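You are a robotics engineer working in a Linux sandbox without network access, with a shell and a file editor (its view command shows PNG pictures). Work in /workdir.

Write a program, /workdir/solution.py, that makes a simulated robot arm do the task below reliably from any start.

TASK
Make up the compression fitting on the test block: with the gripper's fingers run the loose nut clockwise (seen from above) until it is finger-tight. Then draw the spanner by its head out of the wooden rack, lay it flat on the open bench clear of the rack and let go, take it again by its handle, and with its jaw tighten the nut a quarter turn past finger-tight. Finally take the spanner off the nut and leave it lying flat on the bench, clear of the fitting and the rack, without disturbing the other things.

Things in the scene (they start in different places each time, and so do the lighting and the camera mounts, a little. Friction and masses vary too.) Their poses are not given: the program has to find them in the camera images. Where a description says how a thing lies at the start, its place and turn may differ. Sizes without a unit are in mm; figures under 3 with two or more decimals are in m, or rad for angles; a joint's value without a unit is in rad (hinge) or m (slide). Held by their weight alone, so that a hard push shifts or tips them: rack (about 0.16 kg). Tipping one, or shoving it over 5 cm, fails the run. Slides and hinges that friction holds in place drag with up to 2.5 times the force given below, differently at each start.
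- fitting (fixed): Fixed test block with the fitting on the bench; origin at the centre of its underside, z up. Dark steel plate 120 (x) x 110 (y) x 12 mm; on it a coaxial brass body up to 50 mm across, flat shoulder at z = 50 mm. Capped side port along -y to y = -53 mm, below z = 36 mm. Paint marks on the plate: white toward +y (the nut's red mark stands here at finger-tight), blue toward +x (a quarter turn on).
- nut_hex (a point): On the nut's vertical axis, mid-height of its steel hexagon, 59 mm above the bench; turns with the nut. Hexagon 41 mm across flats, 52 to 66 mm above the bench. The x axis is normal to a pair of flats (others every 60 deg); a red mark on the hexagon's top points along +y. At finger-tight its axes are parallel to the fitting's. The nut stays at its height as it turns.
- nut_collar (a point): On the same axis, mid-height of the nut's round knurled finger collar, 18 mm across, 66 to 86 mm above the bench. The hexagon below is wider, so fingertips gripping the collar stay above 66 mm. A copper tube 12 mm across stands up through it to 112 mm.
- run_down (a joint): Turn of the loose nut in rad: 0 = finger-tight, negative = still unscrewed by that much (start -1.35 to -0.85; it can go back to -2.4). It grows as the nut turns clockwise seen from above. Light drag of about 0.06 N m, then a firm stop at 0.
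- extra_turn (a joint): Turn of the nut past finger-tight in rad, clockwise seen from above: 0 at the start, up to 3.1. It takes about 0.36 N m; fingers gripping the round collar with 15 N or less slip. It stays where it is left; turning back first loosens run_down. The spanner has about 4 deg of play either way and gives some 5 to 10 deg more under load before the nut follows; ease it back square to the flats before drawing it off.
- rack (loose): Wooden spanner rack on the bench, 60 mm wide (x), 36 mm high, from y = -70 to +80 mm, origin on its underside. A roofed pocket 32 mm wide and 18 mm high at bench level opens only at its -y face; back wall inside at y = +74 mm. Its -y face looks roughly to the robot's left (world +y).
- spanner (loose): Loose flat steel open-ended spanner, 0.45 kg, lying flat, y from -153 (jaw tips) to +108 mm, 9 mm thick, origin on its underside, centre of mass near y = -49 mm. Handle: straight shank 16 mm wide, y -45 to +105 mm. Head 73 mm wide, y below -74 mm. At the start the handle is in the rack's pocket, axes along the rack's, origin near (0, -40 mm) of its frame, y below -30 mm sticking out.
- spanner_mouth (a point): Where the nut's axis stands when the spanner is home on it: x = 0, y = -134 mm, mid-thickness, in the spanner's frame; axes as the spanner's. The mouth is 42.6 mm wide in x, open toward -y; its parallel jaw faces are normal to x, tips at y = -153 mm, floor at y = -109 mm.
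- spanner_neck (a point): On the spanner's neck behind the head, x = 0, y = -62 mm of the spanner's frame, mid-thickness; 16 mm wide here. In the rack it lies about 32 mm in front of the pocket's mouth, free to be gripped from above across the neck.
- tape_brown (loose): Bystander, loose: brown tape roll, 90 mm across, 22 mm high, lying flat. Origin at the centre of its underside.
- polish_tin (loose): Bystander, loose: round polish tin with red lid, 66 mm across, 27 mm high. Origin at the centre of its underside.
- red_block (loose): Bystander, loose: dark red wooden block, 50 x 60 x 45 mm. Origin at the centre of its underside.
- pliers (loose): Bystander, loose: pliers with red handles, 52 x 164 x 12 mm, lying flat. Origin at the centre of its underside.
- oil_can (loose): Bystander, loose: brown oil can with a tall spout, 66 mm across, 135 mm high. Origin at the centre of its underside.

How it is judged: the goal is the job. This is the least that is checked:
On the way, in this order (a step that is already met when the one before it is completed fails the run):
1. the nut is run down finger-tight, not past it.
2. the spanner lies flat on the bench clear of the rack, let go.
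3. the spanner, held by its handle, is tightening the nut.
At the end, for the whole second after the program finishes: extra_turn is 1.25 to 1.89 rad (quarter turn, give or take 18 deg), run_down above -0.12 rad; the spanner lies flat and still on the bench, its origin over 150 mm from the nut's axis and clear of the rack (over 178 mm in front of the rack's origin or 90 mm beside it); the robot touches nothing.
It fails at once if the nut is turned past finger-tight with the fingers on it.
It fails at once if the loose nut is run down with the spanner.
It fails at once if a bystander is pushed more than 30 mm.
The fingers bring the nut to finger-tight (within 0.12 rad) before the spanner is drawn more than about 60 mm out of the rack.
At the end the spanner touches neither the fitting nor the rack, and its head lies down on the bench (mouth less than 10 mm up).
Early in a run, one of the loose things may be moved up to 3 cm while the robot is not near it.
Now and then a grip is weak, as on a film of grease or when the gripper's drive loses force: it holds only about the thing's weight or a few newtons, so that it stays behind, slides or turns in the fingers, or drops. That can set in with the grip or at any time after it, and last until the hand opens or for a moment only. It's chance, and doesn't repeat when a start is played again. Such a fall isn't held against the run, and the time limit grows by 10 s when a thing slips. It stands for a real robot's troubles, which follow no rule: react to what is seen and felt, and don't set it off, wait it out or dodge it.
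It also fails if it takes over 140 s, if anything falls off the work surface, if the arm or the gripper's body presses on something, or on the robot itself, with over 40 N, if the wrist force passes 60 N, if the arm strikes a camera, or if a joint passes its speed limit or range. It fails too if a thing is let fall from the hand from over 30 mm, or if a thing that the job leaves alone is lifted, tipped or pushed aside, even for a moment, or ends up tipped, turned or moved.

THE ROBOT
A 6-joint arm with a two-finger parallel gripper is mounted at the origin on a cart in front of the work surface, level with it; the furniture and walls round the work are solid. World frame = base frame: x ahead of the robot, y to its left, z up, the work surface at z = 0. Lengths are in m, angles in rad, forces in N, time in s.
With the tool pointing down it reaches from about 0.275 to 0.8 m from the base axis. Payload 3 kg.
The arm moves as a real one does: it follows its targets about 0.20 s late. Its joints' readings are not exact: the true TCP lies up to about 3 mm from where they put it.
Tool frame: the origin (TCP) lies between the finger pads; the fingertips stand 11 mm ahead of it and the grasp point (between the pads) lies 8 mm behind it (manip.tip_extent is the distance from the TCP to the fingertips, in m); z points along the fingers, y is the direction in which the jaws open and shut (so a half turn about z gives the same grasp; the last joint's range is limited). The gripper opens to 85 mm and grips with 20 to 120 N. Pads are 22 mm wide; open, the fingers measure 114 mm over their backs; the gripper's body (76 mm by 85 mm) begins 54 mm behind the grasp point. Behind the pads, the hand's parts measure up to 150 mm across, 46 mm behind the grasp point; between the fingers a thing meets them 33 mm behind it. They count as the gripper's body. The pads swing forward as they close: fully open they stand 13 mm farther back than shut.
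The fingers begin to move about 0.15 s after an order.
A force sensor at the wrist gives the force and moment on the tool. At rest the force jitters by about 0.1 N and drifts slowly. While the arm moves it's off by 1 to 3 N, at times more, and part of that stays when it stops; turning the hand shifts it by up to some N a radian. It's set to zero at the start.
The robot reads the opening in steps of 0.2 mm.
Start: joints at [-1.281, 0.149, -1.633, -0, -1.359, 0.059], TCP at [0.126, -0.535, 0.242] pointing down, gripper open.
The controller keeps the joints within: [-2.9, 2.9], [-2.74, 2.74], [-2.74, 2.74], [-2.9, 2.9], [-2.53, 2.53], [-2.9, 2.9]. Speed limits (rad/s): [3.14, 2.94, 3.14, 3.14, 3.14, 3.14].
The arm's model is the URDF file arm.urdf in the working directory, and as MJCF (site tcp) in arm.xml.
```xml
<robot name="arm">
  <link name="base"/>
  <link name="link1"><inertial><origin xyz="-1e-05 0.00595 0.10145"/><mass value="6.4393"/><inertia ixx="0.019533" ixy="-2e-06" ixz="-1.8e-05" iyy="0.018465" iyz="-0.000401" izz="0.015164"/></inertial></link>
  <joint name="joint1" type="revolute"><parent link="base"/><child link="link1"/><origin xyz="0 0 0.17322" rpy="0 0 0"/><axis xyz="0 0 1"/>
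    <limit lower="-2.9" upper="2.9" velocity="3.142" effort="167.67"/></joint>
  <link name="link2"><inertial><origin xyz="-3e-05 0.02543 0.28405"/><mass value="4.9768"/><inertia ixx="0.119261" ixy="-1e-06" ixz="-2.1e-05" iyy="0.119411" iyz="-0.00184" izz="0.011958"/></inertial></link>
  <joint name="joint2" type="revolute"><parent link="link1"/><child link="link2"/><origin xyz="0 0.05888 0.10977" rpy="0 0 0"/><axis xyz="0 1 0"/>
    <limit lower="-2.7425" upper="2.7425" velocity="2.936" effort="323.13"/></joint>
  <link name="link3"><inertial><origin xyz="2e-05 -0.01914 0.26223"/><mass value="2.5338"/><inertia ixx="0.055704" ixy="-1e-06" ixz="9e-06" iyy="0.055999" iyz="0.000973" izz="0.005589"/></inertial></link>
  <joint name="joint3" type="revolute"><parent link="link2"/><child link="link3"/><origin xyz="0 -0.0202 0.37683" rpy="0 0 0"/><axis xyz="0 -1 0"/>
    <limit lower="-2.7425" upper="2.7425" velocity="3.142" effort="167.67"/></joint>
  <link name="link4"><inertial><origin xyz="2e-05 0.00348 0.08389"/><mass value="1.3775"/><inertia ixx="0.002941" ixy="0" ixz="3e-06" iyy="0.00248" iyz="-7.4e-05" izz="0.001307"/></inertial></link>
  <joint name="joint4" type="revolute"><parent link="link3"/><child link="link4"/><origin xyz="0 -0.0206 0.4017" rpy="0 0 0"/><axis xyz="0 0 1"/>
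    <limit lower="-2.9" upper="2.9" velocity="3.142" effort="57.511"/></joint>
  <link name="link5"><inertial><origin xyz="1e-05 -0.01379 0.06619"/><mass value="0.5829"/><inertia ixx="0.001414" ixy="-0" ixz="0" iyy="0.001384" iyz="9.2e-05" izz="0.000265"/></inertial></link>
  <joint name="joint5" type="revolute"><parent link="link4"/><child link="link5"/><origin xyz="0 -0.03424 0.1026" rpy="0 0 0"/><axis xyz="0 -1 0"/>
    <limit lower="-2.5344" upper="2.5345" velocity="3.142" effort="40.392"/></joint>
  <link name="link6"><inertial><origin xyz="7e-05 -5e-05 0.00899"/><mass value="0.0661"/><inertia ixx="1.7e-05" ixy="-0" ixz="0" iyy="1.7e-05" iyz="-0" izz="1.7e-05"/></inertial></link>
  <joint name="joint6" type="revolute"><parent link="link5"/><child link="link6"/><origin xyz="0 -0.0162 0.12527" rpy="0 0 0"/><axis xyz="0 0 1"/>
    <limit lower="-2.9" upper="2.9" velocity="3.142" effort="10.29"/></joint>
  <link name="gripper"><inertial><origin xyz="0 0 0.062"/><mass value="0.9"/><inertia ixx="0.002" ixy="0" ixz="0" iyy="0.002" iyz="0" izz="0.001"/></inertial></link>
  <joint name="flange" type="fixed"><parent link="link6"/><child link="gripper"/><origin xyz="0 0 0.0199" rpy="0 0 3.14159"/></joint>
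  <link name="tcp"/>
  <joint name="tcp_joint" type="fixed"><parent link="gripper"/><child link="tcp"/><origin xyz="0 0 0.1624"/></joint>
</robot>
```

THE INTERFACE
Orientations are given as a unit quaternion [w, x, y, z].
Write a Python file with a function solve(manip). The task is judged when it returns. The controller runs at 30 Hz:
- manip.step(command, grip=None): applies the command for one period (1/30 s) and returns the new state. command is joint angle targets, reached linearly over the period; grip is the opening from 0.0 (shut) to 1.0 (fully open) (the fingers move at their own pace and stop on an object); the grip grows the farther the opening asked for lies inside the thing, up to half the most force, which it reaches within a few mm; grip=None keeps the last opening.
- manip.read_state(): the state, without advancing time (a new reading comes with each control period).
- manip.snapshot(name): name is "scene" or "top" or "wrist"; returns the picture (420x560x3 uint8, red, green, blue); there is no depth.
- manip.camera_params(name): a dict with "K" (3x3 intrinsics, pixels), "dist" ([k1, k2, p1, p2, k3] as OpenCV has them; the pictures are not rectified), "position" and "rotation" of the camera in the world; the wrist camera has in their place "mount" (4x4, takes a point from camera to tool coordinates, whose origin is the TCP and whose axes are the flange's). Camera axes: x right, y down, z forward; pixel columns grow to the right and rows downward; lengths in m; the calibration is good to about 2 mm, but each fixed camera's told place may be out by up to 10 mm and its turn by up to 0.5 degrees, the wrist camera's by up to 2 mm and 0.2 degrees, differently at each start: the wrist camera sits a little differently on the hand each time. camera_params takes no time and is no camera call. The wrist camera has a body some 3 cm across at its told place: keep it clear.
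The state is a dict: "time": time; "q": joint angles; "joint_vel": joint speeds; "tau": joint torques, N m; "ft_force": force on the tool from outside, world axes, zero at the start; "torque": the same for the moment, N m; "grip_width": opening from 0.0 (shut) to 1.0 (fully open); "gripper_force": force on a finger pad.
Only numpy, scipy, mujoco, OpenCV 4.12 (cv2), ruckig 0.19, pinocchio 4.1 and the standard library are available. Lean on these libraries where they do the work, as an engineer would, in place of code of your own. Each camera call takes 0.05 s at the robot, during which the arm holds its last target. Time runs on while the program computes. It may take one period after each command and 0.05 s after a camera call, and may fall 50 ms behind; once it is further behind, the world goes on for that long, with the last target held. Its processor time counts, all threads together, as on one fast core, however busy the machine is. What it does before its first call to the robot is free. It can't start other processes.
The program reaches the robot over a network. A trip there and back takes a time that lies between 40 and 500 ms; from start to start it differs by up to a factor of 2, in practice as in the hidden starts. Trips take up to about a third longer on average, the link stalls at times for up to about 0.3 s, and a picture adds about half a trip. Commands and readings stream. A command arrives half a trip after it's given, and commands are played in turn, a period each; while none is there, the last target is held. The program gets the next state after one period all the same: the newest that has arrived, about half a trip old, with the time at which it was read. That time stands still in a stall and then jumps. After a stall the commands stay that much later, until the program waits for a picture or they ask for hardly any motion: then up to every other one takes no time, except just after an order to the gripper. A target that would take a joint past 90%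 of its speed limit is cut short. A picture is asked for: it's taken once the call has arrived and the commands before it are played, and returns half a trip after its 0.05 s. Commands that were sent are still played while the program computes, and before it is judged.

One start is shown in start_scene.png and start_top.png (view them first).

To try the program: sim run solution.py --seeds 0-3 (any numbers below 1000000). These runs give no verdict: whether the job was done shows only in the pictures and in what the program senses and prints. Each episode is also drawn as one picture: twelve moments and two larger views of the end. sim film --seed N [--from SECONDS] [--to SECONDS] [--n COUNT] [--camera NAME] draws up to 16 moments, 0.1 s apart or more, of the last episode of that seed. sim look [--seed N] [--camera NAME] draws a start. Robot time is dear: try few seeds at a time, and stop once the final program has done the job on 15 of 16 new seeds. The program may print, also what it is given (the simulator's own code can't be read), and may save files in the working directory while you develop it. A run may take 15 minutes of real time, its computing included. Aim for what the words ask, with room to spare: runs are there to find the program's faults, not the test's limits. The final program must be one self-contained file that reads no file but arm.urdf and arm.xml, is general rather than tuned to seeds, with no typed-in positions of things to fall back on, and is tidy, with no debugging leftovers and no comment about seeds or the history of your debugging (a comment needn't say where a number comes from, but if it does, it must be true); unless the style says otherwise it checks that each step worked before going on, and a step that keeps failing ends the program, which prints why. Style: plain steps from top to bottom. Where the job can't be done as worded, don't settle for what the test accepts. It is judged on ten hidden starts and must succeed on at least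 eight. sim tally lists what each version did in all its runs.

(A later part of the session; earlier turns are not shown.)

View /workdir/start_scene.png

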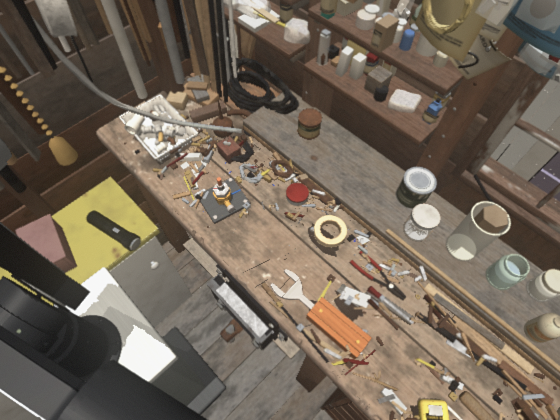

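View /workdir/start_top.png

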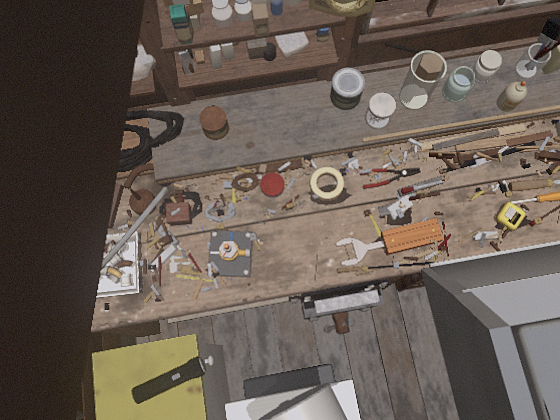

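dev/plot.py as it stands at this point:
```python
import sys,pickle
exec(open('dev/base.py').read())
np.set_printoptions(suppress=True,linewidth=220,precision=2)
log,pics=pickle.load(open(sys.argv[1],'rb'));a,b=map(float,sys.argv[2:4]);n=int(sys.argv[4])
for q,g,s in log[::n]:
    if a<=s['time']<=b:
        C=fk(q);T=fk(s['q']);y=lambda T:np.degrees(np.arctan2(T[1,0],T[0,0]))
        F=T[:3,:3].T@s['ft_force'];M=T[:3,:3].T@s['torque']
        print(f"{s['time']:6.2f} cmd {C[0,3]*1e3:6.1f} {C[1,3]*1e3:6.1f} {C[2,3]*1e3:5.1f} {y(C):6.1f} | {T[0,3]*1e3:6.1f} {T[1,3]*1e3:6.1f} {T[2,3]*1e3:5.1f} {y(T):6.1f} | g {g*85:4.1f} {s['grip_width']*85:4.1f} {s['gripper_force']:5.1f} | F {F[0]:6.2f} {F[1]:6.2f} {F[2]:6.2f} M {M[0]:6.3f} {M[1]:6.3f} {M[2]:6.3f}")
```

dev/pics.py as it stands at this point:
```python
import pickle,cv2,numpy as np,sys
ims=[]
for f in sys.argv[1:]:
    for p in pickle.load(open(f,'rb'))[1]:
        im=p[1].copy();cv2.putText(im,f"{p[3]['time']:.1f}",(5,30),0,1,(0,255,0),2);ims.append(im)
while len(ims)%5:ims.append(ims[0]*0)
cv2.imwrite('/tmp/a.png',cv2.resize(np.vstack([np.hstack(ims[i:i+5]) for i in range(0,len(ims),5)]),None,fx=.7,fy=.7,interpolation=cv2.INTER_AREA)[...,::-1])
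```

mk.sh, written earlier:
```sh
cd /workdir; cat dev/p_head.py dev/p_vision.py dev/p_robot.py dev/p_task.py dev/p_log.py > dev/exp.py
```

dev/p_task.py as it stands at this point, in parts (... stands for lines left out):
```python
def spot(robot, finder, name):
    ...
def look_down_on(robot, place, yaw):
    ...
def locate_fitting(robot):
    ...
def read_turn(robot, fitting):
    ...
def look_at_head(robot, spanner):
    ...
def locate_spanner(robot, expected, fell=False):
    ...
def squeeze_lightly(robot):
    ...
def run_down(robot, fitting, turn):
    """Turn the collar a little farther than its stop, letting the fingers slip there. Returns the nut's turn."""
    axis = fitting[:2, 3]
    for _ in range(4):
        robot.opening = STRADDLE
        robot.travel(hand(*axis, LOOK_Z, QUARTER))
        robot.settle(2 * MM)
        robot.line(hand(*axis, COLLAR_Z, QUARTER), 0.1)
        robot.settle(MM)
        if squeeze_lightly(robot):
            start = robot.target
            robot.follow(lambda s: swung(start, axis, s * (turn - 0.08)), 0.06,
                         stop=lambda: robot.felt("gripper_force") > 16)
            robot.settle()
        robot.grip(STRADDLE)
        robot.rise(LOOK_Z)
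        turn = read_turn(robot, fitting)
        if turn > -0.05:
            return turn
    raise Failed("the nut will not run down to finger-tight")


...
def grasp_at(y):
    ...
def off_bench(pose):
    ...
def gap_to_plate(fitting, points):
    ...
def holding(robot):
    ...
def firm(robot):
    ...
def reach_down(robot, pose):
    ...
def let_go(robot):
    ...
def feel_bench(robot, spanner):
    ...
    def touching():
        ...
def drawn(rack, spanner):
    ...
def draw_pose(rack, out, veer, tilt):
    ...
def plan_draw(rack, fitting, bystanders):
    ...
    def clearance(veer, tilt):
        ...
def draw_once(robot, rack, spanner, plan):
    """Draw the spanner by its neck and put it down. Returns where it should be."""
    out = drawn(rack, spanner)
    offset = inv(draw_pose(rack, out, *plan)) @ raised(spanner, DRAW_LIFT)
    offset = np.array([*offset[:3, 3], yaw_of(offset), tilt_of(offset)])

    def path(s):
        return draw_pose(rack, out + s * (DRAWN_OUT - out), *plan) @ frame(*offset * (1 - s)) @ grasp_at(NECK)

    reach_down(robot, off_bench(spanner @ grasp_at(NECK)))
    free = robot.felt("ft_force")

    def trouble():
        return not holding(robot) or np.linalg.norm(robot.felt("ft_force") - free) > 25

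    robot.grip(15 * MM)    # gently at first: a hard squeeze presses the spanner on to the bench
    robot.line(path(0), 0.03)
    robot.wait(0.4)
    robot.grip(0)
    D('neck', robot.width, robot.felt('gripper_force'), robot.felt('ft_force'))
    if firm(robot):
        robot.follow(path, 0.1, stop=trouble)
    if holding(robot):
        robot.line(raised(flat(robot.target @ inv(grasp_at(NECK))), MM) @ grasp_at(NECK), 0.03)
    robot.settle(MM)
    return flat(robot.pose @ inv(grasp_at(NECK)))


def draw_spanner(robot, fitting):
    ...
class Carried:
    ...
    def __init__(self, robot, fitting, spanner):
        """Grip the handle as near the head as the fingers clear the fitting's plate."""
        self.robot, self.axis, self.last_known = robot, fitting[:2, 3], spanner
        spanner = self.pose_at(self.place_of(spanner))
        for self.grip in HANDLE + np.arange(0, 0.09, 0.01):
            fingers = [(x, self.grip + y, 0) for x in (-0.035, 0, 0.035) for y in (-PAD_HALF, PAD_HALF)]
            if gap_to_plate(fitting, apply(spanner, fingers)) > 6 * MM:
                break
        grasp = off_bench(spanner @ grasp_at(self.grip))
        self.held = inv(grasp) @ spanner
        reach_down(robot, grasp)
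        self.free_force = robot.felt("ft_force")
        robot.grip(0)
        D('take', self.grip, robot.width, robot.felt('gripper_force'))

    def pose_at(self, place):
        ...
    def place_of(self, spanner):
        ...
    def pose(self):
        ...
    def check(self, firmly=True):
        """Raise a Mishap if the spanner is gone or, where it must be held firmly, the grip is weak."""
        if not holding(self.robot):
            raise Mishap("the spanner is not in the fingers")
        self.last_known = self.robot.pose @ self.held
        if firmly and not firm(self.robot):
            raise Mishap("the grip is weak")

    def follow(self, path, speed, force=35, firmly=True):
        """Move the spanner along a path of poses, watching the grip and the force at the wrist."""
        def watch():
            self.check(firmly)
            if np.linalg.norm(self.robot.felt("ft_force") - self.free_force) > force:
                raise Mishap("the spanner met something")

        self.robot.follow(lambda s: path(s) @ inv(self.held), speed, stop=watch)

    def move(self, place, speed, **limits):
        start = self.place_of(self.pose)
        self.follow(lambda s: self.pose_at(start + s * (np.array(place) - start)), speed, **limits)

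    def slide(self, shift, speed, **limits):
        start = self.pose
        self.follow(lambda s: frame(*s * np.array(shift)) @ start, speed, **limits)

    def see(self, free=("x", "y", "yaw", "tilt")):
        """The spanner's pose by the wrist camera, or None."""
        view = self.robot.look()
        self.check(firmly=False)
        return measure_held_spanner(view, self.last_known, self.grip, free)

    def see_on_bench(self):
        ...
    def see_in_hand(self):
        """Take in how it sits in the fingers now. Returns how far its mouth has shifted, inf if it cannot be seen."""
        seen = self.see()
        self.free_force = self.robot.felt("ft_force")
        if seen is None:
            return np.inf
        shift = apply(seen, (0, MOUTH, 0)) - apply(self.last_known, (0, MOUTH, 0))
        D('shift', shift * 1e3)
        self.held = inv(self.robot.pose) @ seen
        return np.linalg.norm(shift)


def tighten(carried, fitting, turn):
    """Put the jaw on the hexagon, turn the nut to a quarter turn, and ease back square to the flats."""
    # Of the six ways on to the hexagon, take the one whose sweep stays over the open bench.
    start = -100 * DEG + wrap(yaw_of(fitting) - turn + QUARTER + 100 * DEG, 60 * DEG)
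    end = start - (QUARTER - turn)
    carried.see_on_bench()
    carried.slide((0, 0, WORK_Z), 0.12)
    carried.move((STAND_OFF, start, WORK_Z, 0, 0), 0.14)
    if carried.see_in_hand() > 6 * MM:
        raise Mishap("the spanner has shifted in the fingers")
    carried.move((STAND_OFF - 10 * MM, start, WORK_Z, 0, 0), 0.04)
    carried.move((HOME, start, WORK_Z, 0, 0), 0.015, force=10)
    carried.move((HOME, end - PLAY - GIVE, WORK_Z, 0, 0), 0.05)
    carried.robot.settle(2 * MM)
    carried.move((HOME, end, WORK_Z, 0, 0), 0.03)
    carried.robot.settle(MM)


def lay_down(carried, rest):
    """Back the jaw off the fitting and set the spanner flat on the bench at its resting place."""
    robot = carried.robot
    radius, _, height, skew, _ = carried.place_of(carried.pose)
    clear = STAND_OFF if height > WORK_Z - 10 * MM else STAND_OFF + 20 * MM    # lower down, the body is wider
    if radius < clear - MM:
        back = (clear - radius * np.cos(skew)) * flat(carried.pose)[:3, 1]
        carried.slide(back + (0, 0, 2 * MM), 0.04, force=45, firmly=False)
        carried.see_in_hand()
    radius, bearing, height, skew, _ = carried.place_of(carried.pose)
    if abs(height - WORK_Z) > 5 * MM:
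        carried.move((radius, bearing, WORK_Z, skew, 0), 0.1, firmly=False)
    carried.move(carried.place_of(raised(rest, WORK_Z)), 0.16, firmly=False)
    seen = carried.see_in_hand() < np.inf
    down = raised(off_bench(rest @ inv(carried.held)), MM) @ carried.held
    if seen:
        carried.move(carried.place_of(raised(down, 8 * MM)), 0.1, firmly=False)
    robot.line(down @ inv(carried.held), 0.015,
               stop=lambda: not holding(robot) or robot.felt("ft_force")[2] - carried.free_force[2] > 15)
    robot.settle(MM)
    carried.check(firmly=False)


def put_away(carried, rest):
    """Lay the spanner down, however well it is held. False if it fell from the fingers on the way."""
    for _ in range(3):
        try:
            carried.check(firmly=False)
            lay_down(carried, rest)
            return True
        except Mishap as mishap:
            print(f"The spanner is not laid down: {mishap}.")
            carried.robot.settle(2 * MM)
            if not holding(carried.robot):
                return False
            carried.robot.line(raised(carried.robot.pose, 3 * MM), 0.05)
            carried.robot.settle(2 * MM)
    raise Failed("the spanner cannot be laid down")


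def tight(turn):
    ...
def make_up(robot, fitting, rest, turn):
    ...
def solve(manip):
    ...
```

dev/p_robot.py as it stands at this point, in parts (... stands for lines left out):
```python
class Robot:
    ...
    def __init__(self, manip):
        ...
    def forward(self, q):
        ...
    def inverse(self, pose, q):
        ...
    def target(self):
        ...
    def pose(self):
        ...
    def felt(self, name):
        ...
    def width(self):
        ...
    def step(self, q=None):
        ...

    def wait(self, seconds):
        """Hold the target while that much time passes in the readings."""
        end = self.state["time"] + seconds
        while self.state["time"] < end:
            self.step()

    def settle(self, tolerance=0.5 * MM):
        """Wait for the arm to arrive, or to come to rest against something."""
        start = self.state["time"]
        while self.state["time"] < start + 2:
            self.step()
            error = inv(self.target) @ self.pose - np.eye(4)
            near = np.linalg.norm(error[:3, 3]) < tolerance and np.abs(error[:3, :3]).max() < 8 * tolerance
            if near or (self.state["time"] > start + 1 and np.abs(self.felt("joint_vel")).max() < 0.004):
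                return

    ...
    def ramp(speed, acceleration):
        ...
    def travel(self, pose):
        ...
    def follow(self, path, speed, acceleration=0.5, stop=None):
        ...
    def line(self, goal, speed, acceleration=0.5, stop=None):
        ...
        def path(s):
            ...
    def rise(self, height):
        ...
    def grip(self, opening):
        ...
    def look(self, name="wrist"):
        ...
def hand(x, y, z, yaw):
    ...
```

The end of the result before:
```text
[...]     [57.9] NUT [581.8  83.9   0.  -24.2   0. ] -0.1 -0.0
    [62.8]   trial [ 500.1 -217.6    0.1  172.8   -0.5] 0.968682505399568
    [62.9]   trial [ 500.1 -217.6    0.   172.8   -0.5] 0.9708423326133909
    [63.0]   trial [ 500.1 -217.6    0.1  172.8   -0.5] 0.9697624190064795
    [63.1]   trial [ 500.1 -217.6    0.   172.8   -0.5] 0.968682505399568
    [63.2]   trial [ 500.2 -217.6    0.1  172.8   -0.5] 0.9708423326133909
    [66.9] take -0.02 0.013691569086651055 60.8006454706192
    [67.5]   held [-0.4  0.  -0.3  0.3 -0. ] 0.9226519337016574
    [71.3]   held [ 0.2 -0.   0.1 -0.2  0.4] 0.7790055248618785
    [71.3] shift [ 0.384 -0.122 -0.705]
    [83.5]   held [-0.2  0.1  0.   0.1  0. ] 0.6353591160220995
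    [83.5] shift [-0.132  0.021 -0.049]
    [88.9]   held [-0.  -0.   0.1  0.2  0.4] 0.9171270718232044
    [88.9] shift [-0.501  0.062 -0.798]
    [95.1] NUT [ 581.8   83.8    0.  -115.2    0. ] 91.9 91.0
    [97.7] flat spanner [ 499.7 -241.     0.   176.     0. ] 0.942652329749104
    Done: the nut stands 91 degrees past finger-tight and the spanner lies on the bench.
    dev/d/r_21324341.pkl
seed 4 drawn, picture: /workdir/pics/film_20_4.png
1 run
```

```bash
cd /workdir; python dev/plot.py dev/d/r_21324341.pkl 45.4 50 3;  python dev/plot.py dev/d/r_21324341.pkl 72 75 6; python dev/plot.py dev/d/r_21217351.pkl 25.5 32.5 7; python dev/pics.py dev/d/r_21324341.pkl
```

View /tmp/a.png

```text
 45.47 cmd  516.1  -60.7  67.4   65.5 |  516.2  -60.7  67.6   65.5 | g  0.0 13.7  58.6 | F   1.80   2.42   4.67 M -0.072 -0.088 -0.032
 45.66 cmd  516.8  -59.4  67.4   65.5 |  516.2  -60.7  67.6   65.5 | g  0.0 13.7  58.6 | F   1.70   2.40   4.74 M -0.069 -0.072 -0.039
 45.73 cmd  518.3  -55.9  67.4   65.6 |  516.2  -60.7  67.6   65.5 | g  0.0 13.7  58.6 | F   1.87   2.50   4.58 M -0.072 -0.082 -0.037
 45.85 cmd  519.9  -52.7  67.4   65.7 |  516.2  -60.7  67.6   65.5 | g  0.0 13.7  58.6 | F   1.67   2.52   4.65 M -0.069 -0.084 -0.039
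 45.95 cmd  520.3  -51.8  67.4   65.7 |  516.2  -60.7  67.6   65.5 | g  0.0 13.7  58.6 | F   1.84   2.49   4.78 M -0.075 -0.075 -0.035
 46.03 cmd  520.4  -51.6  67.4   65.7 |  516.2  -60.7  67.6   65.5 | g  0.0 13.7  58.6 | F   1.84   2.37   4.62 M -0.075 -0.087 -0.038
 46.15 cmd  520.9  -50.3  67.4   65.7 |  516.3  -60.5  67.6   65.5 | g  0.0 13.7  58.6 | F   1.45   2.52   4.67 M -0.075 -0.090 -0.035
 46.25 cmd  521.6  -49.0  67.4   65.7 |  516.5  -59.0  67.6   65.6 | g  0.0 13.7  58.6 | F   1.55   2.32   4.66 M -0.071 -0.090 -0.032
 46.33 cmd  522.2  -47.6  67.4   65.7 |  516.7  -57.3  67.6   65.7 | g  0.0 13.7  58.6 | F   1.38   2.51   4.52 M -0.090 -0.115 -0.038
 46.44 cmd  522.8  -46.2  67.4   65.7 |  516.9  -53.8  67.3   65.7 | g  0.0 13.0  58.6 | F   1.84   2.03   5.70 M -0.055 -0.267 -0.036
 46.54 cmd  523.4  -44.9  67.4   65.7 |  517.8  -52.5  67.0   65.8 | g  0.0 13.0  59.5 | F   1.96   2.40   4.34 M -0.071 -0.001 -0.040
 46.63 cmd  524.0  -43.5  67.4   65.7 |  519.0  -51.9  67.2   65.7 | g  0.0 13.0  59.1 | F   1.84   2.38   4.89 M -0.086 -0.131 -0.036
 46.76 cmd  524.6  -42.1  67.4   65.7 |  520.3  -50.7  67.2   65.7 | g  0.0 13.0  59.2 | F   2.06   2.54   4.75 M -0.074 -0.104 -0.029
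 46.84 cmd  525.3  -40.8  67.4   65.7 |  520.9  -49.7  67.2   65.7 | g  0.0 13.0  59.3 | F   1.94   2.73   4.69 M -0.077 -0.079 -0.033
 46.94 cmd  525.9  -39.4  67.4   65.7 |  521.8  -48.4  67.3   65.7 | g  0.0 13.0  59.2 | F   1.75   2.55   4.76 M -0.078 -0.100 -0.037
 47.06 cmd  526.5  -38.0  67.4   65.7 |  522.7  -46.8  67.3   65.7 | g  0.0 13.0  59.3 | F   1.78   2.45   4.89 M -0.073 -0.089 -0.033
 47.15 cmd  527.1  -36.7  67.4   65.7 |  523.4  -45.5  67.3   65.7 | g  0.0 13.0  59.2 | F   1.37   2.60   4.75 M -0.123 -0.123 -0.003
 47.25 cmd  527.7  -35.3  67.4   65.7 |  523.7  -44.8  67.2   65.7 | g  0.0 13.0  59.3 | F  -8.45   2.47   4.10 M -0.087 -1.988 -0.032
 47.27 cmd  528.3  -33.9  67.4   65.7 |  523.8  -44.7  67.1   65.7 | g  0.0 13.0  59.3 | F  -8.72   2.55   3.99 M -0.081 -2.080 -0.032
 47.41 cmd  528.3  -33.9  67.4   65.7 |  524.5  -43.1  66.9   65.6 | g  0.0 13.0  59.2 | F  -6.34   2.85   4.56 M -0.158 -1.618 -0.021
 47.53 cmd  528.3  -33.9  67.4   65.7 |  526.0  -40.5  67.2   65.7 | g  0.0 13.0  58.8 | F   1.50   2.14   5.48 M -0.058 -0.225 -0.042
 47.66 cmd  528.3  -33.9  67.4   65.7 |  526.9  -38.4  67.3   65.7 | g  0.0 13.0  58.8 | F   1.45   2.66   5.82 M -0.082 -0.263 -0.029
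 47.75 cmd  528.3  -33.9  67.4   65.7 |  527.5  -37.3  67.3   65.7 | g  0.0 13.0  58.7 | F   1.30   2.71   5.70 M -0.063 -0.281 -0.034
 47.85 cmd  528.3  -33.9  67.4   65.7 |  528.2  -36.0  67.3   65.7 | g  0.0 13.0  58.7 | F   1.68   2.47   5.78 M -0.058 -0.283 -0.046
 47.94 cmd  528.3  -34.1  67.4   65.7 |  528.7  -34.9  67.3   65.7 | g  0.0 13.0  58.7 | F   1.74   2.68   5.65 M -0.095 -0.262 -0.014
 48.07 cmd  527.2  -36.4  67.5   65.7 |  528.5  -34.2  67.3   65.7 | g  0.0 13.0  58.7 | F   1.49   2.72   5.78 M -0.104 -0.284 -0.008
 48.16 cmd  525.6  -40.0  67.8   65.7 |  528.5  -34.1  67.4   65.7 | g  0.0 13.0  58.7 | F   1.47   2.83   5.85 M -0.126 -0.282  0.005
 48.26 cmd  524.0  -43.6  68.1   65.7 |  528.5  -34.0  67.4   65.7 | g  0.0 13.0  58.7 | F   1.49   2.90   5.92 M -0.142 -0.284  0.011
 48.34 cmd  522.3  -47.3  68.4   65.7 |  528.5  -34.0  67.4   65.7 | g  0.0 13.0  58.7 | F   1.58   2.81   5.95 M -0.149 -0.278  0.021
 48.44 cmd  520.7  -50.9  68.6   65.7 |  528.4  -34.0  67.4   65.7 | g  0.0 13.0  58.7 | F   1.62   3.03   5.86 M -0.158 -0.258  0.024
 48.56 cmd  519.0  -54.5  68.9   65.7 |  528.4  -34.0  67.4   65.7 | g  0.0 13.0  58.7 | F   1.65   3.04   5.85 M -0.162 -0.258  0.020
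 48.60 cmd  517.4  -58.2  69.2   65.7 |  528.4  -34.0  67.4   65.8 | g  0.0 13.0  58.7 | F   1.79   2.98   5.88 M -0.177 -0.252  0.032
 48.60 cmd  516.3  -60.6  69.3   65.7 |  528.4  -34.0  67.4   65.8 | g  0.0 13.0  58.7 | F   1.79   2.98   5.88 M -0.177 -0.252  0.032
 48.83 cmd  516.2  -60.9  69.4   65.7 |  526.2  -40.6  67.0   66.0 | g  0.0 13.0  58.9 | F   2.23   3.09   5.31 M -0.139 -0.161 -0.001
 48.95 cmd  516.2  -60.9  69.4   65.7 |  523.3  -45.7  67.6   65.8 | g  0.0 13.0  59.0 | F   1.86   3.02   5.18 M -0.106 -0.184 -0.007
 49.06 cmd  516.2  -60.9  69.4   65.7 |  521.8  -49.0  68.4   65.8 | g  0.0 13.0  59.4 | F   2.22   2.43   4.52 M -0.074 -0.067 -0.035
 49.16 cmd  516.2  -60.9  69.4   65.7 |  520.7  -51.4  68.8   65.7 | g  0.0 13.0  59.2 | F   2.32   2.20   4.74 M -0.072 -0.058 -0.041
 49.27 cmd  516.2  -60.9  69.4   65.7 |  519.0  -54.7  68.9   65.7 | g  0.0 13.0  59.2 | F   2.12   2.15   4.93 M -0.068 -0.080 -0.038
 49.36 cmd  516.2  -60.9  69.4   65.7 |  517.6  -57.6  69.1   65.7 | g  0.0 13.0  59.3 | F   1.87   2.49   4.61 M -0.080 -0.089 -0.044
 49.46 cmd  516.2  -60.9  69.4   65.7 |  516.7  -59.7  69.3   65.7 | g  0.0 13.0  59.2 | F   1.72   2.45   4.44 M -0.079 -0.109 -0.039
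 72.09 cmd  522.6  -47.3  67.3   65.8 |  517.0  -57.0  67.6   65.8 | g  0.0 13.7  58.7 | F   1.89   2.34   4.57 M -0.068 -0.073 -0.028
 72.33 cmd  523.8  -44.6  67.3   65.8 |  518.7  -52.7  67.2   65.8 | g  0.0 13.7  58.6 | F   1.75   2.61   4.70 M -0.075 -0.091 -0.035
 72.49 cmd  525.0  -41.9  67.3   65.8 |  520.5  -51.0  67.2   65.8 | g  0.0 13.7  58.6 | F   1.83   2.68   4.55 M -0.071 -0.087 -0.030
 72.62 cmd  526.3  -39.1  67.3   65.8 |  521.5  -49.3  67.2   65.8 | g  0.0 13.7  58.6 | F   2.13   2.42   4.42 M -0.067 -0.089 -0.032
 72.90 cmd  527.5  -36.4  67.3   65.8 |  523.7  -45.4  67.3   65.8 | g  0.0 13.7  58.6 | F   1.77   2.57   4.73 M -0.068 -0.099 -0.036
 73.11 cmd  528.7  -33.7  67.3   65.8 |  524.9  -43.0  67.3   65.8 | g  0.0 13.7  58.6 | F   1.74   2.42   4.56 M -0.075 -0.089 -0.032
 73.26 cmd  530.0  -30.9  67.3   65.8 |  525.8  -41.3  67.3   65.8 | g  0.0 13.7  58.6 | F   2.22   2.64   4.86 M -0.072 -0.089 -0.034
 73.53 cmd  531.2  -28.2  67.3   65.8 |  527.7  -37.6  67.3   65.8 | g  0.0 13.7  58.6 | F   1.72   2.44   4.56 M -0.072 -0.090 -0.046
 73.62 cmd  532.4  -25.4  67.3   65.8 |  528.3  -36.5  67.3   65.8 | g  0.0 13.7  58.6 | F   2.05   2.44   4.49 M -0.070 -0.080 -0.054
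 73.91 cmd  533.7  -22.7  67.3   65.8 |  529.5  -32.5  67.3   65.8 | g  0.0 13.7  58.7 | F   1.77   2.26   4.51 M -0.074 -0.093 -0.033
 74.11 cmd  534.6  -20.5  67.3   65.8 |  530.6  -29.7  67.3   65.8 | g  0.0 13.7  58.7 | F   1.71   2.47   4.50 M -0.066 -0.092 -0.037
 74.33 cmd  532.0  -19.3  67.3   64.3 |  531.9  -26.6  67.3   65.8 | g  0.0 13.7  58.7 | F   1.65   2.24   4.75 M -0.064 -0.088 -0.029
 74.42 cmd  523.3  -14.6  67.3   59.4 |  532.5  -25.4  67.3   65.8 | g  0.0 13.7  58.7 | F   1.63   2.34   4.61 M -0.076 -0.093 -0.035
 74.73 cmd  515.0   -9.1  67.3   54.4 |  534.2  -21.4  67.3   65.8 | g  0.0 13.7  58.7 | F   1.93   2.26   4.45 M -0.070 -0.080 -0.032
 74.80 cmd  507.1   -2.9  67.3   49.4 |  534.3  -20.9  67.3   65.7 | g  0.0 13.7  58.7 | F   1.63   2.20   4.56 M -0.048 -0.101 -0.042
 25.52 cmd  481.8 -303.3  12.1   85.3 |  482.7 -303.8  18.7   85.3 | g 34.0 34.0   0.0 | F  -0.28  -0.40   0.27 M -0.004 -0.004  0.009
 25.76 cmd  481.8 -303.3  12.1   85.3 |  482.3 -303.6  13.4   85.3 | g 34.0 34.0   0.0 | F  -0.02  -0.24  -0.09 M  0.007 -0.004  0.011
 25.96 cmd  481.8 -303.3  12.1   85.3 |  482.4 -303.6  12.9   85.3 | g 34.0 34.0   0.0 | F   0.07  -0.41  -0.17 M  0.002 -0.003  0.011
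 26.23 cmd  481.8 -303.3  12.1   85.3 |  482.4 -303.6  12.6   85.3 | g 34.0 34.0   0.0 | F   0.06  -0.24  -0.07 M -0.003 -0.004  0.009
 26.43 cmd  481.8 -303.3  12.1   85.3 |  482.4 -303.6  12.6   85.3 | g 15.0 34.0   0.0 | F   0.07  -0.43  -0.18 M -0.000 -0.007  0.007
 26.69 cmd  481.8 -303.3  12.1   85.3 |  482.4 -303.6  12.6   85.3 | g 15.0 33.5   0.0 | F   0.05  -0.20  -0.23 M  0.001 -0.007  0.013
 26.91 cmd  481.8 -303.3  12.1   85.3 |  482.4 -303.8  12.6   85.3 | g 15.0 15.3  16.0 | F   1.26   0.49  -3.04 M -0.142  0.251 -0.001
 27.17 cmd  481.8 -303.3  14.7   85.3 |  482.4 -303.8  12.6   85.3 | g 15.0 15.3  16.0 | F   1.36   0.56  -3.07 M -0.137  0.247  0.007
 27.40 cmd  481.8 -303.3  15.1   85.3 |  482.4 -303.8  12.6   85.3 | g 15.0 15.3  16.0 | F   1.38   0.59  -3.09 M -0.143  0.256  0.010
 27.62 cmd  481.8 -303.3  15.1   85.3 |  482.4 -303.8  12.6   85.3 | g 15.0 15.3  16.0 | F   1.36   0.55  -2.91 M -0.133  0.255  0.012
 27.84 cmd  481.8 -303.3  15.1   85.3 |  482.4 -303.8  12.6   85.3 | g  0.0 15.3  16.5 | F   0.11   2.43  -7.81 M -0.494  0.046  0.005
 28.02 cmd  481.8 -303.3  15.1   85.3 |  482.4 -303.8  12.6   85.3 | g  0.0 15.3  16.5 | F   0.17   2.18  -7.87 M -0.482  0.029  0.003
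 28.31 cmd  481.8 -303.3  15.1   85.3 |  482.3 -303.7  12.8   85.3 | g  0.0 13.7  59.8 | F  -0.69   3.01 -10.16 M -0.641 -0.129  0.003
 28.56 cmd  481.9 -297.3  15.1   85.6 |  482.3 -303.7  12.8   85.3 | g  0.0 13.7  59.8 | F  -0.70   3.05 -10.06 M -0.640 -0.127  0.002
 28.78 cmd  481.4 -279.3  15.1   86.6 |  482.3 -303.7  12.8   85.3 | g  0.0 13.7  59.8 | F  -0.73   3.00 -10.16 M -0.643 -0.120 -0.001
 29.02 cmd  479.7 -260.9  15.1   88.0 |  481.6 -299.3  12.8   85.5 | g  0.0 13.7  59.9 | F  -3.81   0.35 -10.91 M -0.179 -0.693  0.020
 29.23 cmd  476.1 -242.5  15.1   90.0 |  479.6 -284.9  12.8   86.2 | g  0.0 13.7  59.9 | F  -3.81  -0.18 -10.90 M -0.160 -0.652  0.029
 29.50 cmd  468.8 -224.5  15.1   93.4 |  478.0 -264.3  12.8   87.7 | g  0.0 13.7  59.8 | F  -3.35   0.01 -10.13 M -0.181 -0.630  0.036
 29.71 cmd  455.1 -207.7  15.1   98.8 |  475.5 -248.9  12.8   89.1 | g  0.0 13.7  59.8 | F  -3.04   0.56  -9.94 M -0.211 -0.627  0.033
 29.75 cmd  441.6 -192.0  15.1  103.5 |  474.8 -245.8  12.8   89.5 | g  0.0 13.7  59.8 | F  -3.10   0.60  -9.86 M -0.215 -0.615  0.051
 30.13 cmd  440.2 -174.0  15.1  103.6 |  461.9 -218.5  12.8   95.0 | g  0.0 13.7  59.4 | F  -1.99   0.10  -6.89 M -0.286 -0.389  0.038
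 30.41 cmd  436.2 -156.6  15.1  103.6 |  451.7 -207.2  12.8   99.3 | g  0.0 13.7  59.7 | F  -2.31   1.89  -8.75 M -0.453 -0.487  0.068
 30.64 cmd  434.9 -151.1  15.1  103.6 |  440.5 -191.6  12.8  102.6 | g  0.0 13.7  59.4 | F  -2.70  -0.59  -6.73 M -0.086 -0.524  0.042
 30.90 cmd  434.9 -151.1  13.1  103.6 |  437.2 -172.1  12.8  103.5 | g  0.0 13.7  59.5 | F  -2.67  -0.92  -6.75 M -0.072 -0.533  0.016
 31.10 cmd  434.9 -151.1  13.1  103.6 |  434.1 -158.2  12.8  103.6 | g  0.0 13.7  59.3 | F  -1.72  -0.37  -6.27 M -0.114 -0.447  0.025
 31.36 cmd  434.9 -151.1  13.1  103.6 |  432.9 -151.9  12.7  103.6 | g  0.0 13.7  60.5 | F  -3.18  -3.25 -15.57 M  0.463 -0.644  0.028
 31.58 cmd  434.9 -151.1  13.1  103.6 |  432.9 -151.9  12.7  103.6 | g  0.0 13.7  61.4 | F  -2.33  -5.92 -23.33 M  0.975 -0.451  0.026
 31.81 cmd  434.9 -151.1  13.1  103.6 |  432.9 -151.9  12.7  103.6 | g  0.0 13.7  61.6 | F  -2.12  -6.62 -24.82 M  1.071 -0.420  0.032
 32.00 cmd  434.9 -151.1  13.1  103.6 |  432.9 -151.9  12.7  103.6 | g 34.0 13.7  61.6 | F  -2.03  -6.44 -25.05 M  1.077 -0.409  0.022
 32.29 cmd  434.9 -151.1  13.1  103.6 |  432.9 -151.9  12.7  103.6 | g 34.0 13.7  61.6 | F  -2.10  -6.42 -25.09 M  1.084 -0.409  0.025
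 32.50 cmd  434.9 -151.1  13.1  103.6 |  432.9 -151.9  12.7  103.6 | g 34.0 13.7  61.6 | F  -2.13  -6.49 -25.08 M  1.086 -0.414  0.024
```

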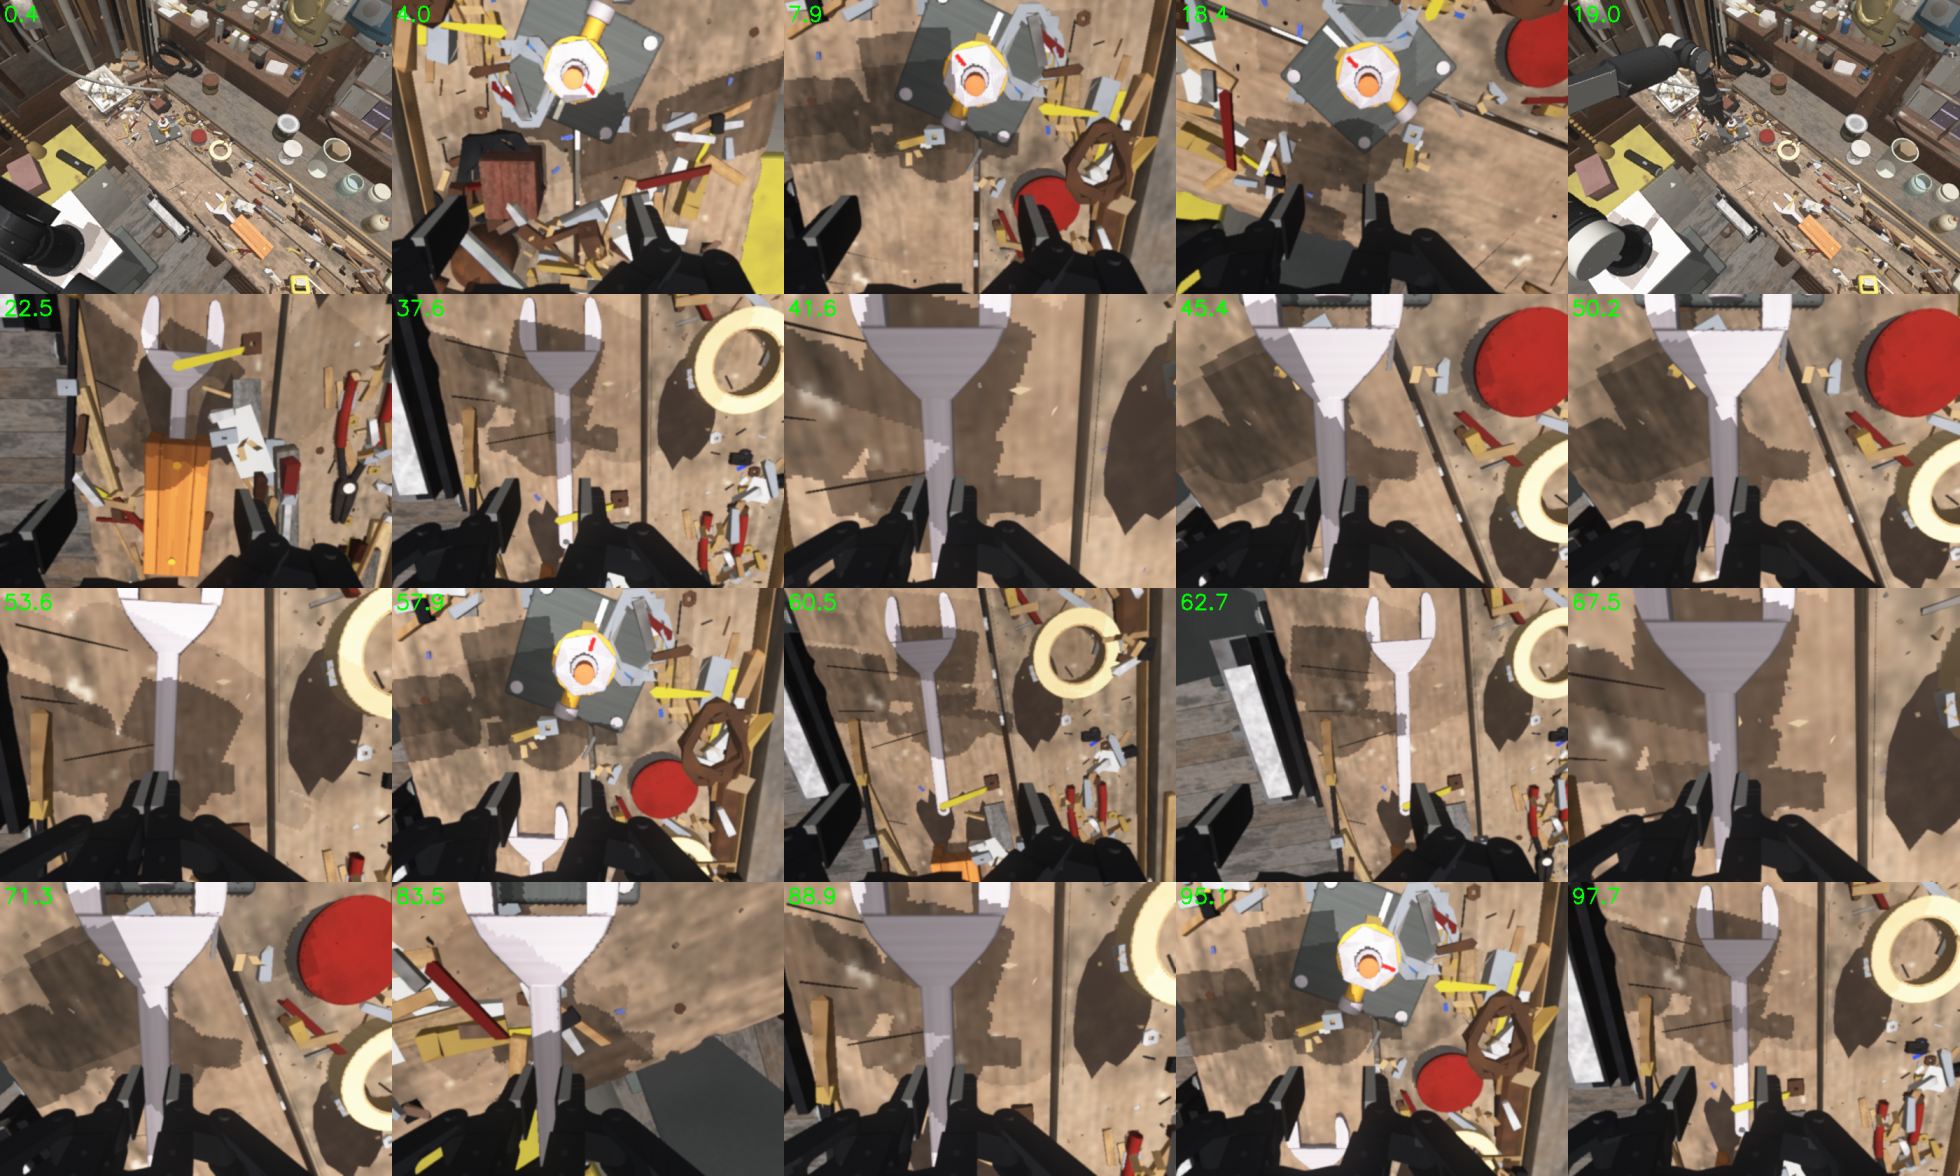

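```bash
cd /workdir; python - <<'E'
s=open('dev/p_task.py').read()
s=s.replace('''    if holding(robot):
        robot.line(raised(flat(robot.target @ inv(grasp_at(NECK))), MM) @ grasp_at(NECK), 0.03)
    robot.settle(MM)
    return''','''    robot.settle(2 * MM)
    down = raised(flat(robot.target @ inv(grasp_at(NECK))), MM) @ grasp_at(NECK)
    if holding(robot) and robot.pose[2, 3] > down[2, 3]:
        robot.line(down, 0.03)
        robot.settle(MM)
    return''')
s=s.replace('''    def follow(self, path, speed, force=35, firmly=True):
        """Move the spanner along a path of poses, watching the grip and the force at the wrist."""
        def watch():
            self.check(firmly)
''','''    def follow(self, path, speed, force=35, sag=np.inf, firmly=True):
        """Move the spanner along a path of poses, watching the grip and the force at the wrist.

        The fingers close a little when it sags in them; sag is how much of that is let pass.
        """
        def watch():
            self.check(firmly)
            if self.seen_width - self.robot.width > sag:
                raise Mishap("the spanner has sagged in the fingers")
''')
s=s.replace('''        robot.grip(0)
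        D('take',''','''        robot.grip(0)
        self.seen_width = robot.width
        D('take',''')
s=s.replace('''        self.free_force = self.robot.felt("ft_force")
        if seen''','''        self.free_force, self.seen_width = self.robot.felt("ft_force"), self.robot.width
        if seen''')
s=s.replace('''    carried.move((STAND_OFF - 10 * MM, start, WORK_Z, 0, 0), 0.04)
    carried.move((HOME, start, WORK_Z, 0, 0), 0.015, force=10)
    carried.move((HOME, end - PLAY - GIVE, WORK_Z, 0, 0), 0.05)
    carried.robot.settle(2 * MM)
    carried.move((HOME, end, WORK_Z, 0, 0), 0.03)
    carried.robot.settle(MM)
''','''    carried.move((STAND_OFF - 10 * MM, start, WORK_Z, 0, 0), 0.04)
    carried.move((HOME, start, WORK_Z, 0, 0), 0.015, force=10, sag=0.45 * MM)
    try:
        carried.move((HOME, end - PLAY - GIVE, WORK_Z, 0, 0), 0.05)
    finally:    # ease back even if the turn is broken off, so that the jaw will come away
        carried.robot.settle(2 * MM)
        reached = carried.place_of(carried.pose)[1]
        carried.move((HOME, min(reached + PLAY + GIVE, start), WORK_Z, 0, 0), 0.03, force=45, firmly=False)
        carried.robot.settle(MM)
''')
s=s.replace('''    carried.move(carried.place_of(raised(rest, WORK_Z)), 0.16, firmly=False)
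''','''    carried.move(carried.place_of(raised(rest, WORK_Z)), 0.16, firmly=False)
''')
# keep track of the spanner, and notice its loss, also while the arm settles
s=s.replace('''    def see(self, free''','''    def settle(self, tolerance):
        self.robot.settle(tolerance, watch=lambda: self.check(firmly=False))

    def see(self, free''').replace('''        view = self.robot.look()
        self.check(firmly=False)''','''        self.settle(MM)
        view = self.robot.look()
        self.check(firmly=False)''').replace('carried.robot.settle(2 * MM)\n        reached','carried.settle(2 * MM)\n        reached').replace('''force=45, firmly=False)
        carried.robot.settle(MM)''','''force=45, firmly=False)
        carried.settle(MM)''').replace('''    robot.settle(MM)
    carried.check(firmly=False)
''','''    carried.settle(MM)
''')
open('dev/p_task.py','w').write(s)
s=open('dev/p_robot.py').read()
s=s.replace("def settle(self, tolerance=0.5 * MM):","def settle(self, tolerance=0.5 * MM, watch=None):").replace('''            self.step()
            error = inv''','''            self.step()
            if watch:
                watch()
            error = inv''')
open('dev/p_robot.py','w').write(s)
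E
sh dev/mk.sh; mkf(){ (cat dev/exp.py; echo "FAULT=($2,$3)"; cat dev/p_fault.py) > dev/$1.py; }; mkf fa 4 1.3; mkf fb 5 0.1; mkf fc 3 0.3
(sim run dev/fa.py --seeds 5; sim run dev/fb.py --seeds 7;  sim run dev/fc.py --seeds 8) 2>&1 | grep -v "fitting \[\|squeeze\|height err\|rack \[\|plan \["
```

```text
seed 5: ran (107.53 s, 1.12 s of it while the program computed)
  peaks (forces smoothed over 0.04 s; joint_speed as a share of its limit): {'wrist_N': 23.94, 'joint_speed': 0.68}
  printed:
    [18.4] NUT [537.4  23.    0.  -22.5   0. ] 0.1 -0.0
    [22.1] flat spanner [ 489.5 -344.3    0.   173.9    0. ] 0.942652329749104
    [30.7] neck 0.013691569086651055 61.07498502731323 [-1.387 -1.025 20.193]
    [37.6] flat spanner [ 471.8 -179.5    0.  -171.4    0. ] 0.9598540145985401
    [37.6] drawn 0.021037108643991068
    [40.6] take -0.02 0.013691569086651055 60.7396137714386
    [41.3]   held [ 0.1  0.7 -3.7  0.   0. ] 0.8784530386740331
    [44.7]   held [-0.3 -0.   0.1  0.1  0.3] 0.7569060773480663
    [44.7] shift [ 0.174 -0.05  -0.603]
    [48.9] TEST DROP
    Breaking off the tightening: the spanner is not in the fingers.
    The spanner is not laid down: the spanner is not in the fingers.
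    [53.9] NUT [537.4  23.    0.  -45.7   0. ] 22.5 23.2
    [58.8]   trial [435.  -67.2  23.4 131.3 -11. ] 0.573490813648294
    [58.9]   trial [435.  -67.2  23.5 131.2 -11. ] 0.573490813648294
    [59.0]   trial [435.  -67.2  23.5 131.1 -10.9] 0.5748031496062992
    [59.1]   trial [435.  -67.3  23.5 131.  -10.9] 0.5761154855643045
    [59.3]   trial [435.  -67.3  23.7 130.9 -10.7] 0.5748031496062992
    [62.6] take -0.02 0.013871721311475411 59.83022153377533
    [64.9]   held [ 0.2 -0.3 -0.1  0.1 -0.2] 0.7401129943502824
    [64.9] shift [-0.113  0.47   0.416]
    [67.9]   held [-0. -0. -0. -0. -0.] 0.8813559322033898
    [67.9] shift [0.057 0.058 0.062]
    [73.9] NUT [537.3  23.1   0.  -45.6   0. ] 23.3 23.2
    [76.2] flat spanner [ 472.1 -179.5    0.  -171.3    0. ] 0.924187725631769
    [79.2] take -0.02 0.013691569086651055 59.63620626926422
    [79.9]   held [ 0.1  0.2 -0.2 -0.  -0. ] 0.8870056497175142
    [83.6]   held [-0.4 -0.   0.2  0.2  0.6] 0.6214689265536724
    [83.6] shift [-0.064  0.001 -1.261]
    [94.6]   held [ 0.4 -0.  -0.1 -0.2 -0.2] 0.8192090395480226
    [94.6] shift [ 0.042 -0.022  0.482]
    [97.5]   held [ 0.1  0.1  0.1 -0.   0.3] 0.8813559322033898
    [97.5] shift [-0.055 -0.08  -0.694]
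    [103.7] NUT [ 537.3   23.     0.  -114.4    0. ] 91.1 91.9
    [105.9] flat spanner [ 472.1 -179.4    0.  -171.3    0. ] 0.927797833935018
    Done: the nut stands 92 degrees past finger-tight and the spanner lies on the bench.
    dev/d/r_21501294.pkl
seed 5 drawn, picture: /workdir/pics/film_21_5.png
1 run
seed 7: ran (73.63 s, 1.52 s of it while the program computed)
  peaks (forces smoothed over 0.04 s; joint_speed as a share of its limit): {'wrist_N': 38.92, 'joint_speed': 0.68}
  printed:
    [19.8] NUT [518.1  68.4   0.  -27.1   0. ] -0.9 -1.4
    [23.9] flat spanner [ 469.1 -283.3    0.  -177.     0. ] 0.953405017921147
    [32.8] neck 0.013691569086651055 61.03434777259827 [-2.178 -0.927 -4.085]
    [40.3] flat spanner [ 443.6 -123.8    0.  -168.7    0. ] 0.9498207885304659
    [40.3] drawn 0.022446565326648557
    [43.7] take -0.02 0.013691569086651055 60.634971141815186
    [44.5]   held [-0.5 -0.2 -0.8  0.4 -0. ] 0.8287292817679558
    [48.1]   held [ 0.4  0.1  0.2 -0.3  0.7] 0.8839779005524862
    [48.1] shift [ 0.309 -0.297 -1.35 ]
    [56.0] TEST DROP
    Breaking off the tightening: the spanner is not in the fingers.
    The spanner is not laid down: the spanner is not in the fingers.
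    [61.2] NUT [ 518.2   68.3    0.  -119.     0. ] 90.6 90.5
    [66.2]   trial [280.6 250.2 -20.3  16.4  -5.5] 0.23542116630669546
    [66.3]   trial [295.3 259.5  49.8   2.6  22.3] 0.11064425770308123
    [66.4]   trial [271.5 168.7 -28.4  87.9  -4.1] 0.22570194384449244
    [66.5]   trial [271.3 168.8 -29.1  87.8  -4.2] 0.22354211663066956
    [66.6]   trial [376.8 432.2 -81.5  10.2 -10.7] 0.17634173055859803
    [71.6]   trial [272.7 174.1 -15.6  89.3  -1.6] 0.19978401727861772
    [71.8]   trial [501.5 291.4  32.6  32.8 -14.1] 0.17327293318233294
    [71.9]   trial [272.4 174.2 -17.2  89.2  -1.4] 0.19978401727861772
    [72.0]   trial [502.3 291.4  31.6  33.4 -14.7] 0.17954545454545454
    [72.1]   trial [271.8 174.2 -19.   89.5  -0.6] 0.19870410367170627
    Stopped: the spanner is not to be seen.
    dev/d/r_21590185.pkl
seed 7 drawn, picture: /workdir/pics/film_22_7.png
1 run
seed 8: ran (109.0 s, 1.08 s of it while the program computed)
  peaks (forces smoothed over 0.04 s; joint_speed as a share of its limit): {'wrist_N': 22.42, 'joint_speed': 0.67}
  printed:
    [18.4] NUT [564.6  54.    0.    3.3   0. ] -0.1 -0.1
    [22.5] flat spanner [ 486.2 -456.8    0.   177.8    0. ] 0.8654545454545455
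    [30.7] neck 0.013691569086651055 61.14129424095154 [ 3.604  3.701 -5.124]
    [37.9] flat spanner [ 489.1 -295.4    0.   178.4    0. ] 0.9498207885304659
    [37.9] drawn 0.02223212018169815
    [41.1] take -0.02 0.013691569086651055 60.90651869773865
    [41.6]   held [ 0.   0.1 -2.7  0.1  0. ] 0.8674033149171271
    [46.0]   held [-0.1 -0.1  0.2 -0.   0.5] 0.7734806629834254
    [46.0] shift [ 0.143  0.129 -0.933]
    [46.9] TEST DROP
    Breaking off the tightening: the grip is weak.
    The spanner is not laid down: the spanner is not in the fingers.
    [51.4] NUT [564.7  54.2   0.    3.2   0. ] -0.2 0.0
    [55.9]   trial [ 574.1 -110.1    5.5 -177.9   -3.9] 0.8368146214099217
    [55.9]   trial [ 574.1 -110.1    5.5 -177.9   -3.9] 0.8368146214099217
    [56.0]   trial [ 574.1 -110.1    5.5 -177.9   -3.9] 0.8368146214099217
    [56.1]   trial [ 574.  -110.1    5.5 -177.9   -3.9] 0.8368146214099217
    [56.3]   trial [ 574.  -110.1    5.5 -177.9   -3.9] 0.835509138381201
    [59.8] take -0.02 0.013691569086651055 60.782459020614624
    [62.0]   held [ 0.5 -2.2  0.9 -0.1  2.7] 0.807909604519774
    [62.0] shift [-0.273  2.439 -5.202]
    [65.8]   held [-0.7  0.  -0.   0.3 -0.1] 0.7796610169491526
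    [65.8] shift [ 0.065 -0.052  0.146]
    [72.0] NUT [564.7  54.2   0.    3.2   0. ] -0.1 0.1
    [74.4] flat spanner [ 489.1 -295.4    0.   178.3    0. ] 0.9175627240143369
    [77.6] take -0.02 0.013691569086651055 60.97279071807861
    [78.1]   held [ 0.1 -0.1 -0.4  0.  -0. ] 0.8895027624309392
    [82.5]   held [-0.2 -0.1  0.1  0.   0.4] 0.7679558011049724
    [82.5] shift [ 0.097  0.098 -0.778]
    [94.3]   held [ 0.3  0.   0.1 -0.1  0.2] 0.8342541436464088
    [94.3] shift [-0.024 -0.049 -0.335]
    [99.0]   held [-0.3  0.1 -0.   0.2 -0.1] 0.7900552486187845
    [99.0] shift [-0.163 -0.085  0.209]
    [105.0] NUT [564.7  54.2   0.  -88.1   0. ] 91.0 91.3
    [107.4] flat spanner [ 489.  -295.7    0.   178.2    0. ] 0.9175627240143369
    Done: the nut stands 91 degrees past finger-tight and the spanner lies on the bench.
    dev/d/r_21721829.pkl
seed 8 drawn, picture: /workdir/pics/film_23_8.png
1 run
```

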